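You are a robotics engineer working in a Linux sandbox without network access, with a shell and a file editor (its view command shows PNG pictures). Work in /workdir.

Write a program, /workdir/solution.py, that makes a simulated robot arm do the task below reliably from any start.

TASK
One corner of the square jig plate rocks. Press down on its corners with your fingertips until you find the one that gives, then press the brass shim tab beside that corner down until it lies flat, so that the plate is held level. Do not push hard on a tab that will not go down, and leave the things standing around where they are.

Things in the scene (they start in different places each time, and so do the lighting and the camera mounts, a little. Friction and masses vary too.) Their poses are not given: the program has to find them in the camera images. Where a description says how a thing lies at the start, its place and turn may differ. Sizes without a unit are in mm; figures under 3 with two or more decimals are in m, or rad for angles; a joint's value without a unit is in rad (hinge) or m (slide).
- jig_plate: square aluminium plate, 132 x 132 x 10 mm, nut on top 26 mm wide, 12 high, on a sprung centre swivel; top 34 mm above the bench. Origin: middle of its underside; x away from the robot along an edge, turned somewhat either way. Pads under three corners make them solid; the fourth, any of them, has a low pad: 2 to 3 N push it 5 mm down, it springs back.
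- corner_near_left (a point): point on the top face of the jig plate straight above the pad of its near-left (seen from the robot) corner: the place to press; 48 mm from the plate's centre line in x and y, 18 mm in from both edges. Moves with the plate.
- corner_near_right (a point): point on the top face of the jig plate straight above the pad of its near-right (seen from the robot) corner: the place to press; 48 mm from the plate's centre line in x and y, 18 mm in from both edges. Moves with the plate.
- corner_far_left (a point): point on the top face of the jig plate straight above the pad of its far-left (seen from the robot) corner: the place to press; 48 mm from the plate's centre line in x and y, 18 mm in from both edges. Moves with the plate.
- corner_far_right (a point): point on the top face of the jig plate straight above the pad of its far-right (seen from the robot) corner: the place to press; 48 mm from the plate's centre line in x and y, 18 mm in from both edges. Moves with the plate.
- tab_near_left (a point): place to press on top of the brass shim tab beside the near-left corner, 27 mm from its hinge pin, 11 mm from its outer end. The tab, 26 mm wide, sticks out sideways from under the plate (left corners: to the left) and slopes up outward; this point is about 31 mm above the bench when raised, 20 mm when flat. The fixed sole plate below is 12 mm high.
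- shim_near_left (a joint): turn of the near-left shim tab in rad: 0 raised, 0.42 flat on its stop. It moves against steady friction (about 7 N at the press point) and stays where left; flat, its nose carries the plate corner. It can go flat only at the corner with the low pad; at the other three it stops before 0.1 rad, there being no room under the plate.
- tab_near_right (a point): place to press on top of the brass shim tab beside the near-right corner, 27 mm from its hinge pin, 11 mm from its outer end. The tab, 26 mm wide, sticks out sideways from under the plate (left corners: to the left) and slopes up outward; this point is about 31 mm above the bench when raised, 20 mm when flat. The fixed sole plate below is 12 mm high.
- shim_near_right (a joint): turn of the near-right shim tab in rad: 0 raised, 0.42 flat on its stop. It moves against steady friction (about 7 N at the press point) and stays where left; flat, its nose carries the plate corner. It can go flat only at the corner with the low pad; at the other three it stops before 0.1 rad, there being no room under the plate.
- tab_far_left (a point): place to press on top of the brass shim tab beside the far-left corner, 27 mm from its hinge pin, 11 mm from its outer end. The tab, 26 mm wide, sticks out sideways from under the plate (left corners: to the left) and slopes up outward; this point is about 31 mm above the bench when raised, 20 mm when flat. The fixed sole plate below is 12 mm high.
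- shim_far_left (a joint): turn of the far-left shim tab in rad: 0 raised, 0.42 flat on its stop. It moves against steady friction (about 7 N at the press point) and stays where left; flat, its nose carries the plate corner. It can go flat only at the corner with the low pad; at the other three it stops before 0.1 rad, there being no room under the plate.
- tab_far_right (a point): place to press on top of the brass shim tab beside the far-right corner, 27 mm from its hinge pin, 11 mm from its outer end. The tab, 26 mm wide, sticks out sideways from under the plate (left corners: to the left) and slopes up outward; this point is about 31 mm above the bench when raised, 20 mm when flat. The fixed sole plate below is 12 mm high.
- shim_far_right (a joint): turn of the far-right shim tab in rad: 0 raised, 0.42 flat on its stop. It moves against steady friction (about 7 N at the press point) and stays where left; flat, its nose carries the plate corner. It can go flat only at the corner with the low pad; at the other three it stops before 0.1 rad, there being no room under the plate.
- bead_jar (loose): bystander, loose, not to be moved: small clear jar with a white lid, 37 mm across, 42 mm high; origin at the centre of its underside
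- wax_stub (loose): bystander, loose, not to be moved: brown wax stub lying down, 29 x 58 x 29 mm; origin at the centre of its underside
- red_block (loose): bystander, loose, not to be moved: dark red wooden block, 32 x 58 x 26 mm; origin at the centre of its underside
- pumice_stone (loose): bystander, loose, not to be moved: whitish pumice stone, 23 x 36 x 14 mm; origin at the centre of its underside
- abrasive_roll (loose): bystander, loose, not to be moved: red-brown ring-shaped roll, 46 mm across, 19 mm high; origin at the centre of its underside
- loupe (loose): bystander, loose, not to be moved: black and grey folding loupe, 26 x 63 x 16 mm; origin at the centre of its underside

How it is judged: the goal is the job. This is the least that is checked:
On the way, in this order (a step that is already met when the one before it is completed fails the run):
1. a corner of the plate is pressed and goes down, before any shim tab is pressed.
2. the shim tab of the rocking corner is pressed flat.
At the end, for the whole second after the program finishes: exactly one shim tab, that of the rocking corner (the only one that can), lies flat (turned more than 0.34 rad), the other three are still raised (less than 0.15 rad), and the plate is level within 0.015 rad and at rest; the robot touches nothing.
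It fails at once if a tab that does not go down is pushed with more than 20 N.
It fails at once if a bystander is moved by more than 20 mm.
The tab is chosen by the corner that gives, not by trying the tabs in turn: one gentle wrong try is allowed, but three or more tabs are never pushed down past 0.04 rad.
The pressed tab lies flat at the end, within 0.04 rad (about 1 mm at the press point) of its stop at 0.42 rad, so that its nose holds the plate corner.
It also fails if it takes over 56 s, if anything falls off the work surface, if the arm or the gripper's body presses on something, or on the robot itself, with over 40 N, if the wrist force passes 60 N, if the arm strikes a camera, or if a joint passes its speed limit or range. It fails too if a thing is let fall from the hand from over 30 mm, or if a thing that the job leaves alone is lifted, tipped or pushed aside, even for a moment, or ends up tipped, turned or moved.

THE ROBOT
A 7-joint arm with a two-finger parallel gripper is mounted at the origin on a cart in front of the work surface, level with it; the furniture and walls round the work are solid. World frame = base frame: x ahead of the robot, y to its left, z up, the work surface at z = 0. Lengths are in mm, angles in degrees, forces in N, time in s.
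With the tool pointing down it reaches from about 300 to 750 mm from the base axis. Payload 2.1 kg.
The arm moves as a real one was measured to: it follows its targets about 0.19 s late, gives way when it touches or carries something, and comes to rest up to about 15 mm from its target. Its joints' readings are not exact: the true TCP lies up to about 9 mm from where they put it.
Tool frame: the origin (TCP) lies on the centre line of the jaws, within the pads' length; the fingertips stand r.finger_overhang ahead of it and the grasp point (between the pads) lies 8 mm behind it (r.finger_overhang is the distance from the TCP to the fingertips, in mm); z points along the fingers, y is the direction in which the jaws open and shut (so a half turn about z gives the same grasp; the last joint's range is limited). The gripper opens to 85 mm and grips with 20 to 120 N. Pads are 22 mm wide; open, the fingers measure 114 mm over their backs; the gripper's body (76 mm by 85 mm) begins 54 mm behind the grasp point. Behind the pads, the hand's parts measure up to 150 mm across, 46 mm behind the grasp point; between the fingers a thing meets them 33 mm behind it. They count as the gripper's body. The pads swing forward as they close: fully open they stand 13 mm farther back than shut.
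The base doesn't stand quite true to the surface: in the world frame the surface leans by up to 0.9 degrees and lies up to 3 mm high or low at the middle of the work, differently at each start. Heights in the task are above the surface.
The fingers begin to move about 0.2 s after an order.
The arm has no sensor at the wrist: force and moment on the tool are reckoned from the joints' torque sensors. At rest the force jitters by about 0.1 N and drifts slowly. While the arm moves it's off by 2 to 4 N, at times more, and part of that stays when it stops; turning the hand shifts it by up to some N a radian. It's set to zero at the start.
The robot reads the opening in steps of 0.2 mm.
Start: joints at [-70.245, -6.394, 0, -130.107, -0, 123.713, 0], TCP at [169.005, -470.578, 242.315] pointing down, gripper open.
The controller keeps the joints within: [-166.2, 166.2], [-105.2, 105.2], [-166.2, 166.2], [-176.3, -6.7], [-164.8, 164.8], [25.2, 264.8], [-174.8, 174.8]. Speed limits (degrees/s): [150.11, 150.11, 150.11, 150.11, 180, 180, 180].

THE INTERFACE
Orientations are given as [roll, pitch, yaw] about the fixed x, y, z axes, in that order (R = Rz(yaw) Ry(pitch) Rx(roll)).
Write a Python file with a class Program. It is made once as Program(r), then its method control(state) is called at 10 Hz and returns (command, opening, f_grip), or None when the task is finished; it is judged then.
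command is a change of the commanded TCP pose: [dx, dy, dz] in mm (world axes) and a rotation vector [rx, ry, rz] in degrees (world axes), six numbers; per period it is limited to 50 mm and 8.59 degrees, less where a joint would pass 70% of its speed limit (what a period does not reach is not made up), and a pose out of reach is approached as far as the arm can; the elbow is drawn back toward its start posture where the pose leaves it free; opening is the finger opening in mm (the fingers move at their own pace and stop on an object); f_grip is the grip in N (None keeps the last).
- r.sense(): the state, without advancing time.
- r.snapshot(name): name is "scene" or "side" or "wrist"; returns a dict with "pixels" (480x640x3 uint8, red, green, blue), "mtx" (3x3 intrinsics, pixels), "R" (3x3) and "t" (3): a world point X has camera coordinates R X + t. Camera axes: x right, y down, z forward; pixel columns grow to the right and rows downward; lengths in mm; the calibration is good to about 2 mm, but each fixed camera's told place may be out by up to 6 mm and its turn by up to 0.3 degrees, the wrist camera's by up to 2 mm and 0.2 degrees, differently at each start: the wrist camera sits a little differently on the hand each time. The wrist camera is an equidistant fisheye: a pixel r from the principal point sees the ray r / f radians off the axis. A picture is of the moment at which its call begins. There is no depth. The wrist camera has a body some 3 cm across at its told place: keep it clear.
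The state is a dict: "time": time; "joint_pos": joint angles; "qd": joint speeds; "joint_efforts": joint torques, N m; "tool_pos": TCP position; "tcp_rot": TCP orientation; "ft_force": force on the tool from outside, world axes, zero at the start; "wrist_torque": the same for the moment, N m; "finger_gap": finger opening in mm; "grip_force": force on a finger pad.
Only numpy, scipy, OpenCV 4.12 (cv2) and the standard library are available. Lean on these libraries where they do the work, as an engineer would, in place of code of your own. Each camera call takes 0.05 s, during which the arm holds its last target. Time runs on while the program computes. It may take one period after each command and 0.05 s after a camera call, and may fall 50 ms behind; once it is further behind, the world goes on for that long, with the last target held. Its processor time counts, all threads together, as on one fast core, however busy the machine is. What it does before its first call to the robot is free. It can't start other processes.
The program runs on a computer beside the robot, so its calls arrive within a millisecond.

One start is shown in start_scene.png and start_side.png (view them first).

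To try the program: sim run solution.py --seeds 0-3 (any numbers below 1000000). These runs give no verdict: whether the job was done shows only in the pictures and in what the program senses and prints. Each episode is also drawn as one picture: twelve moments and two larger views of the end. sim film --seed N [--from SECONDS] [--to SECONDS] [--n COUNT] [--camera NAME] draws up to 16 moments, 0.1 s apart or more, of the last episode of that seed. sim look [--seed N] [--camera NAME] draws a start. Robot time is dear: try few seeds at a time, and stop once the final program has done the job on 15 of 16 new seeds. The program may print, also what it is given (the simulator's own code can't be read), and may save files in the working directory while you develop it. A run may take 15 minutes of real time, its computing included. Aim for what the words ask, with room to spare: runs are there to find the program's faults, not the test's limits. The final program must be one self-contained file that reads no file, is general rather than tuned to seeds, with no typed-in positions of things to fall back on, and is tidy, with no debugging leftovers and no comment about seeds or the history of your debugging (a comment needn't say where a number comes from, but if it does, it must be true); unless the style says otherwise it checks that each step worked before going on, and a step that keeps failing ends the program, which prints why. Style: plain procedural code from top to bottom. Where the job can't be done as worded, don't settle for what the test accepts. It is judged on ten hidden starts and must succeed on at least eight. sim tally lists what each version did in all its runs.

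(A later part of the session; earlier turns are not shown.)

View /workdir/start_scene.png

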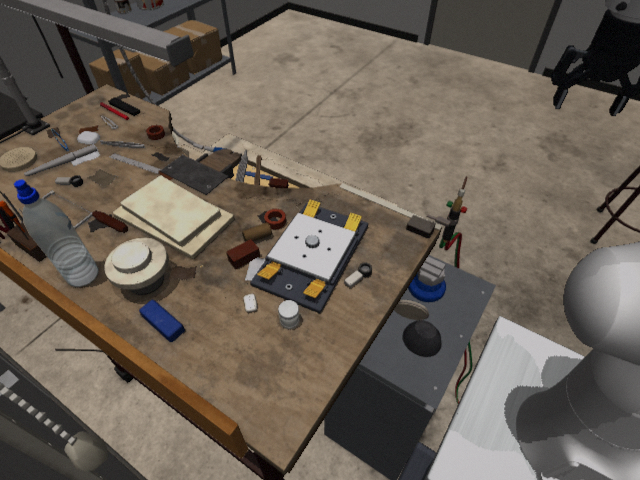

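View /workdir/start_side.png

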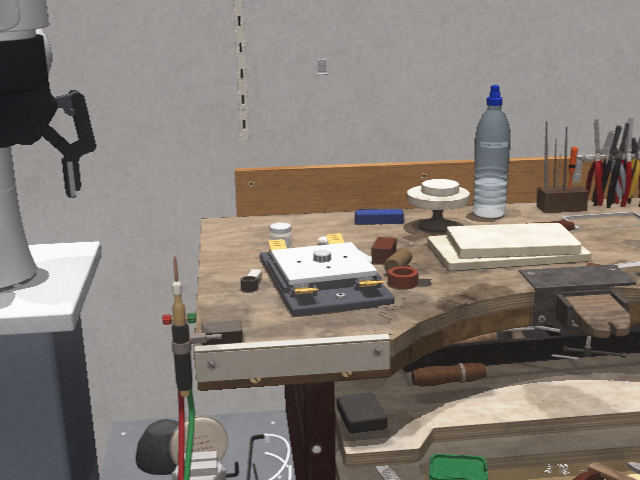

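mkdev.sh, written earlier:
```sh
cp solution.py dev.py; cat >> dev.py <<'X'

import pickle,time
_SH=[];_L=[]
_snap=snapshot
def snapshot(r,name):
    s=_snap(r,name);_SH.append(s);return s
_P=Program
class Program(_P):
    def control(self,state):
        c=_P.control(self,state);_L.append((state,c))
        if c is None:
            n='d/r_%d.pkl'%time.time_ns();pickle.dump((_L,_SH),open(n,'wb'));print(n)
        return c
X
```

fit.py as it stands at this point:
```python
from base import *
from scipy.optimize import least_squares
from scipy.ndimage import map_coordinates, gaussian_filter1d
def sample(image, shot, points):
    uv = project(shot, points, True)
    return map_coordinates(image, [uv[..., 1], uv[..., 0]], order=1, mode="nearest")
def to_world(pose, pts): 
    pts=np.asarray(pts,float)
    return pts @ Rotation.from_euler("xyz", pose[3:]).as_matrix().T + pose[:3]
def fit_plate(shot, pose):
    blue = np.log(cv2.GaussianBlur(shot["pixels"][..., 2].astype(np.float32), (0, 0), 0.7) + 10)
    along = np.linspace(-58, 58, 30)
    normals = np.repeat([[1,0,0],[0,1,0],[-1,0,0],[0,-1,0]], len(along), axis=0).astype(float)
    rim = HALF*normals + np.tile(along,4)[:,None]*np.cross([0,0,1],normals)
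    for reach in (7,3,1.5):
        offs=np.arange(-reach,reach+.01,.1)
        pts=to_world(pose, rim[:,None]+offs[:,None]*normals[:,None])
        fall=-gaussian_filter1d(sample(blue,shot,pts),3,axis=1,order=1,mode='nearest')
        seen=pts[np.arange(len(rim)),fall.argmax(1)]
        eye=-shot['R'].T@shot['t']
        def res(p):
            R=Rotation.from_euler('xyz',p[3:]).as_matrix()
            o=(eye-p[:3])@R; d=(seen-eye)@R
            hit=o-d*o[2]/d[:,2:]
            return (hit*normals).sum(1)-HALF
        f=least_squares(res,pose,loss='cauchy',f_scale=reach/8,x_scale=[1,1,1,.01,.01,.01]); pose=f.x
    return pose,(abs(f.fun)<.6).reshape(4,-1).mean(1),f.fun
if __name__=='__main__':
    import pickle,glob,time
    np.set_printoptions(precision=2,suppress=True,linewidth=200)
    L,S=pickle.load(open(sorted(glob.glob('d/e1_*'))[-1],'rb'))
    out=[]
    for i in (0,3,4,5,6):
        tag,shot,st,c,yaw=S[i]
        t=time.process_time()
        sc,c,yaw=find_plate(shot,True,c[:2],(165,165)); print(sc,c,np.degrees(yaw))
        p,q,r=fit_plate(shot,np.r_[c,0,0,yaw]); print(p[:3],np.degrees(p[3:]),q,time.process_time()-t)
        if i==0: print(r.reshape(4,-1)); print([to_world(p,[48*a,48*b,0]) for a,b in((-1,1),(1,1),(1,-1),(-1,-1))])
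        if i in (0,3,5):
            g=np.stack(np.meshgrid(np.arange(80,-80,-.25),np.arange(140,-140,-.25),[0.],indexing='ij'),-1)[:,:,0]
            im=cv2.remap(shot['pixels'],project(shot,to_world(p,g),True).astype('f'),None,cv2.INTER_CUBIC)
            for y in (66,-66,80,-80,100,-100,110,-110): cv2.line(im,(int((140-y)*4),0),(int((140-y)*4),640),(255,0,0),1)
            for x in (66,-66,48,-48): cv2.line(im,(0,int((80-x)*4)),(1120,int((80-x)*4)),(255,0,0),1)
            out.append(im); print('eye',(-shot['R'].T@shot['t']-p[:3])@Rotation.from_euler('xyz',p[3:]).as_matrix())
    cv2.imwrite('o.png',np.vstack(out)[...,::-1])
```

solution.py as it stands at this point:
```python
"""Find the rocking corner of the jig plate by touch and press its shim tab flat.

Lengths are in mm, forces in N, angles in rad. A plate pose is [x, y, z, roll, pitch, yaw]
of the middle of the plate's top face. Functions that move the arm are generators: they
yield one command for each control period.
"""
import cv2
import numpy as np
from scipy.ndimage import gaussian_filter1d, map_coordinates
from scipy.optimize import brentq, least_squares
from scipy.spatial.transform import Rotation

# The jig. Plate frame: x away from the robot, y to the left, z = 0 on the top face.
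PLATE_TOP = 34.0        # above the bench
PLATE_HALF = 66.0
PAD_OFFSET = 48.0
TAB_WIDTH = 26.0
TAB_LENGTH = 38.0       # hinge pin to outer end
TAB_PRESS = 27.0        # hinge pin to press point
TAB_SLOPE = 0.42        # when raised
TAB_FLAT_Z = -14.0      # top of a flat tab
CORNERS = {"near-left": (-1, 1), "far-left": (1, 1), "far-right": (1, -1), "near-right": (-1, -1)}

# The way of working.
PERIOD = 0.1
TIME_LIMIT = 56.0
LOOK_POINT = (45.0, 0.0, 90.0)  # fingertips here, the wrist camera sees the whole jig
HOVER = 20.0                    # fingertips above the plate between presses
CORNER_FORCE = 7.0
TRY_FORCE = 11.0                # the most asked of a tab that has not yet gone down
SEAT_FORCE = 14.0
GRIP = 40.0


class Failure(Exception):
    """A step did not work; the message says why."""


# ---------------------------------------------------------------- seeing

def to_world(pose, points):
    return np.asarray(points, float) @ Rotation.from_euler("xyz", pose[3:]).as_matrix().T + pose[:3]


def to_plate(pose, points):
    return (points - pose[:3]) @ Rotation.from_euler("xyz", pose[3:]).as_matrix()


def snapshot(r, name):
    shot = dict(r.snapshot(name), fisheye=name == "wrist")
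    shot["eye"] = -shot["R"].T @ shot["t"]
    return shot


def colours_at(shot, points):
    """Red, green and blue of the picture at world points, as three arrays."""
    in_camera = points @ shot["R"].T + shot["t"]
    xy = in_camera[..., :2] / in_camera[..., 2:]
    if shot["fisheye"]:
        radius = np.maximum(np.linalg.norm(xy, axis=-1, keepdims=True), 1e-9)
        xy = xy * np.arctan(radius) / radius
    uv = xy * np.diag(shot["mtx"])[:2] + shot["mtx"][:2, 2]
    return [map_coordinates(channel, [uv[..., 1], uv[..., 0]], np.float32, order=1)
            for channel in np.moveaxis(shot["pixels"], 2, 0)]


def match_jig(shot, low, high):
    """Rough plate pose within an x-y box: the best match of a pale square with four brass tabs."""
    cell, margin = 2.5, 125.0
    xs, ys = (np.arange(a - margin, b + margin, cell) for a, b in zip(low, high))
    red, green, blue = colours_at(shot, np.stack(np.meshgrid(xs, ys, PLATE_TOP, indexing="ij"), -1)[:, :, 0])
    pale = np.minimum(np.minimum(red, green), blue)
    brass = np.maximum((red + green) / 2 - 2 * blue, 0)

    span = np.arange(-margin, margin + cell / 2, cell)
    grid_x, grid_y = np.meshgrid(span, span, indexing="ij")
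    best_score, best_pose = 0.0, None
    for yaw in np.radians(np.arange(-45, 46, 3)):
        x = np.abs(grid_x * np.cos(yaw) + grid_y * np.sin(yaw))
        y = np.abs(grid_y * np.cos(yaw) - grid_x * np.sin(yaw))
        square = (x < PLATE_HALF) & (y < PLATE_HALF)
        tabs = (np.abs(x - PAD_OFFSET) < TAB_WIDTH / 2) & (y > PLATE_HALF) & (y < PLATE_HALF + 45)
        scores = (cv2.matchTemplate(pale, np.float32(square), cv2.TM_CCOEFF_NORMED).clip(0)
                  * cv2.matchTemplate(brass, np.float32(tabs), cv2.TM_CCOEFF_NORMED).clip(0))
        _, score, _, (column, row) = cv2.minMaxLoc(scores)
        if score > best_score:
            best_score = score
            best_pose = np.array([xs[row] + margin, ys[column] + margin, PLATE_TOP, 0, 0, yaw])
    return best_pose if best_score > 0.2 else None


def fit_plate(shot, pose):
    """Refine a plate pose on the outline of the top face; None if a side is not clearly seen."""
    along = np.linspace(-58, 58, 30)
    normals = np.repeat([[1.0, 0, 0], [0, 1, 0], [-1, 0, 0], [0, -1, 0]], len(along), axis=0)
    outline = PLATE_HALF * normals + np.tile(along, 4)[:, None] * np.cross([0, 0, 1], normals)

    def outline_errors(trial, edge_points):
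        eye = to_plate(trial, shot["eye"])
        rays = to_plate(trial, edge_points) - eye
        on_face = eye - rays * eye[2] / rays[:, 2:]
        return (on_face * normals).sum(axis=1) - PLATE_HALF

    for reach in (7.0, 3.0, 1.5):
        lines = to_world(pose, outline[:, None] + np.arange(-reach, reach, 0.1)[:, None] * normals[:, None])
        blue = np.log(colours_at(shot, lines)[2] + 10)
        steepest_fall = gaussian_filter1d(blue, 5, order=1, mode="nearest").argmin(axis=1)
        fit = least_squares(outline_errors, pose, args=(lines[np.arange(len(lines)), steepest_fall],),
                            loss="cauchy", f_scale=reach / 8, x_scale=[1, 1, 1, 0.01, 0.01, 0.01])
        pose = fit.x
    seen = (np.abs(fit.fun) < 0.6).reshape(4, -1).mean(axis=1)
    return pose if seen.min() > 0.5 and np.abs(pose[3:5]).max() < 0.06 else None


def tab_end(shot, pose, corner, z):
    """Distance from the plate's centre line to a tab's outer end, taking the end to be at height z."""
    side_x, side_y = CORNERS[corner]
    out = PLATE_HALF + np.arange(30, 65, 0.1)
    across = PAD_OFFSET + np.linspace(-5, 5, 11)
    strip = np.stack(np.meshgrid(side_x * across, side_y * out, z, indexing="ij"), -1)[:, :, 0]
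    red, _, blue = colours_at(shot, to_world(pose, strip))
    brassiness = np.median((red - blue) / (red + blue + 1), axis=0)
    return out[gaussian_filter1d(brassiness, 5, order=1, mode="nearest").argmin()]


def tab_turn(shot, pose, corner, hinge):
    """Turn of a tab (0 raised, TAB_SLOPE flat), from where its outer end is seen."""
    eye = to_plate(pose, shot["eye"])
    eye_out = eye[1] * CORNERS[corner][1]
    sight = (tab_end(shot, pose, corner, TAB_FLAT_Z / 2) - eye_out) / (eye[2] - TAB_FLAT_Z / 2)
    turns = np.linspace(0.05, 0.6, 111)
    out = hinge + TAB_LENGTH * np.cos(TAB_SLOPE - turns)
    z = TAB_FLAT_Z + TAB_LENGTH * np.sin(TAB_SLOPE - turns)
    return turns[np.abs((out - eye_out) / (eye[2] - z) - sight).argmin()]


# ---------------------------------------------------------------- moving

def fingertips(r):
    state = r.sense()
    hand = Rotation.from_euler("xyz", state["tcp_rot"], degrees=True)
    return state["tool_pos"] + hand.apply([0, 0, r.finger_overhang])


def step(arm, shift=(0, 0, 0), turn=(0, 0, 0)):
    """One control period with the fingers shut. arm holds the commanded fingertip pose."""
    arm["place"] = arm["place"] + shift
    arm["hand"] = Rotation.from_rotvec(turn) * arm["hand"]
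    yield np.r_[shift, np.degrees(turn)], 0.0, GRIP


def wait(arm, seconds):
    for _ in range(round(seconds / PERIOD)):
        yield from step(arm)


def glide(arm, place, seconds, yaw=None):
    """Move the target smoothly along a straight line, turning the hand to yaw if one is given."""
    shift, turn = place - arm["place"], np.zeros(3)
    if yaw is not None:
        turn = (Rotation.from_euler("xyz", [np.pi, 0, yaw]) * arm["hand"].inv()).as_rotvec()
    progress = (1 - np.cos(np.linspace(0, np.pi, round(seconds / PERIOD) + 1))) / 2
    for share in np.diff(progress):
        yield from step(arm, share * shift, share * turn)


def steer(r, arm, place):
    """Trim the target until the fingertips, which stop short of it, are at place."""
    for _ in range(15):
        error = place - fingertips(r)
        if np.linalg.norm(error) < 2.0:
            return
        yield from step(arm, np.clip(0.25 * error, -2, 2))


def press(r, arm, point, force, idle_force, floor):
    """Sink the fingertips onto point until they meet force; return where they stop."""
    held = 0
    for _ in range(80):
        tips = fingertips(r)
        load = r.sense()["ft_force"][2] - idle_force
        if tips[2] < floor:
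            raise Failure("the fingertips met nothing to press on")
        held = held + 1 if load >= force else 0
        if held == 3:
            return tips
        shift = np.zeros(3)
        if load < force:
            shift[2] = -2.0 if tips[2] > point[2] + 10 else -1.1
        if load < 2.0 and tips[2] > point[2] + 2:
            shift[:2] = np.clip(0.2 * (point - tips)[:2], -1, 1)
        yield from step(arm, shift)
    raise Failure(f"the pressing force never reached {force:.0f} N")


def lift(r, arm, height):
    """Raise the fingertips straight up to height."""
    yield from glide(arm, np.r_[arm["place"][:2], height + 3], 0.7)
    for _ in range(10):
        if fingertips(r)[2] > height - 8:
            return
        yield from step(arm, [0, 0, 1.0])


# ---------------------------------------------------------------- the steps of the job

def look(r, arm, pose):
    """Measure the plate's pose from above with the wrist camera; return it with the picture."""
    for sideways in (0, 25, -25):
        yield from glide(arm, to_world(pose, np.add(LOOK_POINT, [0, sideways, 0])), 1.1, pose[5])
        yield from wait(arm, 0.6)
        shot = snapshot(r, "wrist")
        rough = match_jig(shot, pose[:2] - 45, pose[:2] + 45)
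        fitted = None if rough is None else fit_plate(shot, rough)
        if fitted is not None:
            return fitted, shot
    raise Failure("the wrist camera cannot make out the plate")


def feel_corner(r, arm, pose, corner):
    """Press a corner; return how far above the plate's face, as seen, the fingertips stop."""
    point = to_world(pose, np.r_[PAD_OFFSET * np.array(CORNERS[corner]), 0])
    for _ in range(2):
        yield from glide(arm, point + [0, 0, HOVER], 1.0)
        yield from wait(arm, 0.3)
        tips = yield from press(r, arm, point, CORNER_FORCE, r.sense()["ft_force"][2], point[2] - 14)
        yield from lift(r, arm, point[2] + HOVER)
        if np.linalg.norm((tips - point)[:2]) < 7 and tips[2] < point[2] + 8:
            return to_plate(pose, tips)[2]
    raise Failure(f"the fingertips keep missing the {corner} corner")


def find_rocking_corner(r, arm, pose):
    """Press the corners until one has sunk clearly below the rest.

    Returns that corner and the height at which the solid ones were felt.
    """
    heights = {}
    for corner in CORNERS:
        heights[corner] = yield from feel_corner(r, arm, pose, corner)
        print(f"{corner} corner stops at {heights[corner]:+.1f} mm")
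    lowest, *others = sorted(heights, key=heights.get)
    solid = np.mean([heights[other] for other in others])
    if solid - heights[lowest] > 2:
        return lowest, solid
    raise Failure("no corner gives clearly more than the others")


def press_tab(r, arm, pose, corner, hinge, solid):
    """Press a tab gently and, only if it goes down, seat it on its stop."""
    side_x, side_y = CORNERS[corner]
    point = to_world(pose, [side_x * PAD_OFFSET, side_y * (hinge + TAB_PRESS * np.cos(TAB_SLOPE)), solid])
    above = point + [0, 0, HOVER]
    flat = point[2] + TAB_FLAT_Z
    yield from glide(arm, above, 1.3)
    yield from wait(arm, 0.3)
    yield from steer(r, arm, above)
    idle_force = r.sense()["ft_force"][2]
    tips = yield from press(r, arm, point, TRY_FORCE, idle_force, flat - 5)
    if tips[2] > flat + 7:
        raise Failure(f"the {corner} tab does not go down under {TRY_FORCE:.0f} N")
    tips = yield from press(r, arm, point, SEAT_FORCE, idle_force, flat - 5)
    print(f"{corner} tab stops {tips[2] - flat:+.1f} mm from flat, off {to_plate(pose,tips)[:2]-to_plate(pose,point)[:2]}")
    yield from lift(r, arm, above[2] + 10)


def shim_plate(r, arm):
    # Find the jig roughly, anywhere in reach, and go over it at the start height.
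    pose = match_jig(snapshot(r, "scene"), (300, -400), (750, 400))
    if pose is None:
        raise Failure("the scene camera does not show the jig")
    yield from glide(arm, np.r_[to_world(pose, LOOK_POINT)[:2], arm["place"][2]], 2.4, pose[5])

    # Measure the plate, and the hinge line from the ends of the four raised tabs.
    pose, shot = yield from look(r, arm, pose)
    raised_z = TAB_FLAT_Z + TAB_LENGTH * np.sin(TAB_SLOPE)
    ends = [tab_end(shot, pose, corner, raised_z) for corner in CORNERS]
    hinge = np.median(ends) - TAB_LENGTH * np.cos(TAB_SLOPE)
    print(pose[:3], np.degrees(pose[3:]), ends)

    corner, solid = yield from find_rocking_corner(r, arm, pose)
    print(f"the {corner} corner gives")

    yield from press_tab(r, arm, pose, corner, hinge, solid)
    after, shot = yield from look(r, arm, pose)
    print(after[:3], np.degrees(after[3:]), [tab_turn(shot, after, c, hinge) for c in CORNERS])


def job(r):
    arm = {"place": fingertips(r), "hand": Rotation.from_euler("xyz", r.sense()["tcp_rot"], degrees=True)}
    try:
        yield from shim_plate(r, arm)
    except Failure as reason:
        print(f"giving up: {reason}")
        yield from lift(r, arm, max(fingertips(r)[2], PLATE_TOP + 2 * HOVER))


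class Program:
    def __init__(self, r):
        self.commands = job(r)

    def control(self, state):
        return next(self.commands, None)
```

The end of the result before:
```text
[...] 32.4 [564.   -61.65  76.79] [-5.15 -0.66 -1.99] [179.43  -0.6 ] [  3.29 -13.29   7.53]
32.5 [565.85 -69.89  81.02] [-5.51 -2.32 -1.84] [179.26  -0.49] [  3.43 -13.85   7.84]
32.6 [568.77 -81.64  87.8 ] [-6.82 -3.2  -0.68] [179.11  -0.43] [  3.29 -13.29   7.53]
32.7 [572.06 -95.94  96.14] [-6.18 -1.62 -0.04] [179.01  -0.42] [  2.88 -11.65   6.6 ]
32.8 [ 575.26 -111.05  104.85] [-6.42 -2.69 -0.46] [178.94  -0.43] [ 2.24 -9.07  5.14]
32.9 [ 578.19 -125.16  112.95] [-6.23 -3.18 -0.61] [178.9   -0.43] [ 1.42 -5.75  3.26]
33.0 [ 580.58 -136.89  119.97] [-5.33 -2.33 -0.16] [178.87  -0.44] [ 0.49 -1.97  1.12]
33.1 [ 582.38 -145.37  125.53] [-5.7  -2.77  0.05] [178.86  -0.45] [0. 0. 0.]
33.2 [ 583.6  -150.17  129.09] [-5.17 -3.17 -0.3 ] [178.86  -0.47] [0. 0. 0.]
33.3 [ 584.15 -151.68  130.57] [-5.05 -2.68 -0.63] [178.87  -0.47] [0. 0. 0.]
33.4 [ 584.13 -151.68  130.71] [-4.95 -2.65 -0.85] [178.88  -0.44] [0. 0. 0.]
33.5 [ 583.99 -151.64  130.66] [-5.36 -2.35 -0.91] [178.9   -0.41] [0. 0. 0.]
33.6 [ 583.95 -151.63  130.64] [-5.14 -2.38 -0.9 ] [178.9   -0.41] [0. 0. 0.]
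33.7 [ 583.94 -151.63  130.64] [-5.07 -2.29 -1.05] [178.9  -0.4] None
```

```bash
cd /workdir; python3 - <<'E'
s=open('solution.py').read()
s=s.replace("import brentq, least_squares","import least_squares")
s=s.replace("""HOVER = 20.0                    # fingertips above the plate between presses
""","""HOVER = 24.0                    # height over the plate from which a press begins
OVER_NUT = 42.0                 # height at which the fingertips cross the middle of the plate
""").replace("TRY_FORCE = 11.0 ","TRY_FORCE = 12.0 ")
a=s.index("def steer(");b=s.index("def press(")
s=s[:a]+s[b:]
s=s.replace('''    """Sink the fingertips onto point until they meet force; return where they stop."""''','''    """Sink the fingertips onto point until they meet force; return where they stop.

    The arm sags off its line, so the fingertips are steered sideways until they touch.
    """''')
s=s.replace('''    """Turn of a tab (0 raised, TAB_SLOPE flat), from where its outer end is seen."""''','''    """Turn of a tab (TAB_SLOPE when flat) from where its end is seen; coarse for a raised tab."""''')
s=s.replace("np.linspace(0.05, 0.6, 111)","np.arange(0, 0.6, 0.005)")
a=s.index("def lift(");b=s.index("# ---------------------------------------------------------------- the steps")
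s=s[:a]+'''def lift(r, arm, height):
    """Raise the fingertips straight up, and wait until they are near height."""
    yield from glide(arm, np.r_[arm["place"][:2], height + 3], 0.7)
    for _ in range(10):
        if fingertips(r)[2] > height - 8:
            return
        yield from step(arm, [0, 0, 1.0])


'''+s[b:]
a=s.index("def feel_corner(");b=s.index("def job(")
s=s[:a]+'''def feel_corner(r, arm, pose, corner):
    """Press a corner; return where the fingertips stop, in the plate frame."""
    point = to_world(pose, np.r_[PAD_OFFSET * np.array(CORNERS[corner]), 0])
    for _ in range(2):
        yield from glide(arm, point + [0, 0, HOVER], 1.0)
        yield from wait(arm, 0.3)
        tips = yield from press(r, arm, point, CORNER_FORCE, r.sense()["ft_force"][2], point[2] - 14)
        yield from lift(r, arm, point[2] + HOVER)
        if np.linalg.norm((tips - point)[:2]) < 7 and tips[2] < point[2] + 8:
            return to_plate(pose, tips)
    raise Failure(f"the fingertips keep missing the {corner} corner")


def rocking_corner(stops):
    """The corner that gave, from where the fingertips stopped on all four.

    However a flat plate leans, the heights of its two diagonals' ends have the same sum,
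    so the diagonal with the smaller sum holds the corner that gave, as its lower end.
    """
    height = {corner: stop[2] for corner, stop in stops.items()}
    diagonals = [("near-left", "far-right"), ("far-left", "near-right")]
    sums = [height[a] + height[b] for a, b in diagonals]
    give = abs(sums[0] - sums[1])
    if give < 2.0:
        raise Failure(f"no corner gives clearly (at most {give:.1f} mm)")
    corner = min(diagonals[np.argmin(sums)], key=height.get)
    print(f"the {corner} corner gives by {give:.1f} mm")
    return corner


def press_tab(r, arm, corner, point):
    """Press the tab under point, which is level with the plate's face; tell whether it felt flat.

    The tab is tried gently, and seated on its stop only once it has gone down.
    """
    flat = point[2] + TAB_FLAT_Z
    yield from glide(arm, point + [0, 0, OVER_NUT], 1.3)
    yield from wait(arm, 0.3)
    idle_force = r.sense()["ft_force"][2]
    tips = yield from press(r, arm, point, TRY_FORCE, idle_force, flat - 5)
    if tips[2] > flat + 7:
        raise Failure(f"the {corner} tab does not go down under {TRY_FORCE:.0f} N")
    tips = yield from press(r, arm, point, SEAT_FORCE, idle_force, flat - 5)
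    yield from lift(r, arm, point[2] + OVER_NUT)
    print(f"the {corner} tab stops {tips[2] - flat:+.1f} mm from its flat height")
    return tips[2] < flat + 1.0


def shim_plate(r, arm):
    # Find the jig roughly, anywhere in reach, and go over it at the start height.
    pose = match_jig(snapshot(r, "scene"), (300, -400), (750, 400))
    if pose is None:
        raise Failure("the scene camera does not show the jig")
    yield from glide(arm, np.r_[to_world(pose, LOOK_POINT)[:2], arm["place"][2]], 2.4, pose[5])

    # Measure the plate, and the hinge line from the ends of the four raised tabs.
    pose, shot = yield from look(r, arm, pose)
    raised_z = TAB_FLAT_Z + TAB_LENGTH * np.sin(TAB_SLOPE)
    ends = [tab_end(shot, pose, corner, raised_z) for corner in CORNERS]
    hinge = np.median(ends) - TAB_LENGTH * np.cos(TAB_SLOPE)

    # Press the corners to find the one that gives.
    stops = {}
    for corner in CORNERS:
        stops[corner] = yield from feel_corner(r, arm, pose, corner)
        print(f"the {corner} corner stops at {stops[corner][2]:+.1f} mm")
    corner = rocking_corner(stops)

    # The plane through the three solid corners gives the height at the tab.
    solid = np.array([stop for name, stop in stops.items() if name != corner])
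    plane = np.linalg.solve(np.c_[solid[:, :2], np.ones(3)], solid[:, 2])
    x, y = np.multiply(CORNERS[corner], [PAD_OFFSET, hinge + TAB_PRESS * np.cos(TAB_SLOPE)])
    point = to_world(pose, [x, y, plane @ [x, y, 1]])

    # Press the tab and check it from above; press again if need be, while there is time.
    yield from lift(r, arm, pose[2] + OVER_NUT)
    while r.sense()["time"] < TIME_LIMIT - 13:
        felt_flat = yield from press_tab(r, arm, corner, point)
        after, shot = yield from look(r, arm, pose)
        turn = tab_turn(shot, after, corner, hinge)
        tilt = np.linalg.norm(after[3:5] - pose[3:5])
        print(f"the tab is seen turned by {turn:.2f} rad, the plate tilted by {tilt:.3f} rad")
        if felt_flat and turn > TAB_SLOPE - 0.04 and tilt < 0.015:
            print("done")
            return
    raise Failure("time is running out, and the tab is not confirmed flat with the plate level")


'''+s[b:]
open('solution.py','w').write(s)
E
bash mkdev.sh; sim run dev.py --seeds 3-6
```

```text
seed 3: ran (35.93 s, 0.07 s of it while the program computed)
  peaks (forces smoothed over 0.04 s; joint_speed as a share of its limit): {'wrist_N': 15.21, 'joint_speed': 0.22}
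  printed:
    the near-left corner stops at +1.8 mm
    the far-left corner stops at -2.9 mm
    the far-right corner stops at +0.4 mm
    the near-right corner stops at +0.8 mm
    the far-left corner gives by 4.2 mm
    the far-left tab stops -0.5 mm from its flat height
    the tab is seen turned by 0.42 rad, the plate tilted by 0.005 rad
    done
    d/r_1799221723688008377.pkl
seed 4: ran (34.67 s, 0.12 s of it while the program computed)
  peaks (forces smoothed over 0.04 s; joint_speed as a share of its limit): {'wrist_N': 16.32, 'joint_speed': 0.21}
  printed:
    the near-left corner stops at +4.4 mm
    the far-left corner stops at +3.8 mm
    the far-right corner stops at +2.8 mm
    the near-right corner stops at -0.9 mm
    the near-right corner gives by 4.4 mm
    the near-right tab stops -0.9 mm from its flat height
    the tab is seen turned by 0.40 rad, the plate tilted by 0.005 rad
    done
    d/r_1799221726709299300.pkl
seed 5: ran (34.54 s, 0.09 s of it while the program computed)
  peaks (forces smoothed over 0.04 s; joint_speed as a share of its limit): {'wrist_N': 14.45, 'joint_speed': 0.21}
  printed:
    the near-left corner stops at +3.8 mm
    the far-left corner stops at -0.9 mm
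    the far-right corner stops at +2.3 mm
    the near-right corner stops at +2.9 mm
    the far-left corner gives by 4.2 mm
    the far-left tab stops -0.5 mm from its flat height
    the tab is seen turned by 0.41 rad, the plate tilted by 0.001 rad
    done
    d/r_1799221724452223106.pkl
seed 6: ran (35.76 s, 0.11 s of it while the program computed)
  peaks (forces smoothed over 0.04 s; joint_speed as a share of its limit): {'wrist_N': 15.72, 'joint_speed': 0.22}
  printed:
    the near-left corner stops at +1.2 mm
    the far-left corner stops at -3.1 mm
    the far-right corner stops at -0.2 mm
    the near-right corner stops at +0.1 mm
    the far-left corner gives by 4.0 mm
    the far-left tab stops -0.5 mm from its flat height
    the tab is seen turned by 0.42 rad, the plate tilted by 0.002 rad
    done
    d/r_1799221729934485615.pkl
seed 3 drawn, picture: /workdir/pics/film_12_3.png
seed 4 drawn, picture: /workdir/pics/film_12_4.png
seed 5 drawn, picture: /workdir/pics/film_12_5.png
seed 6 drawn, picture: /workdir/pics/film_12_6.png
4 run
```

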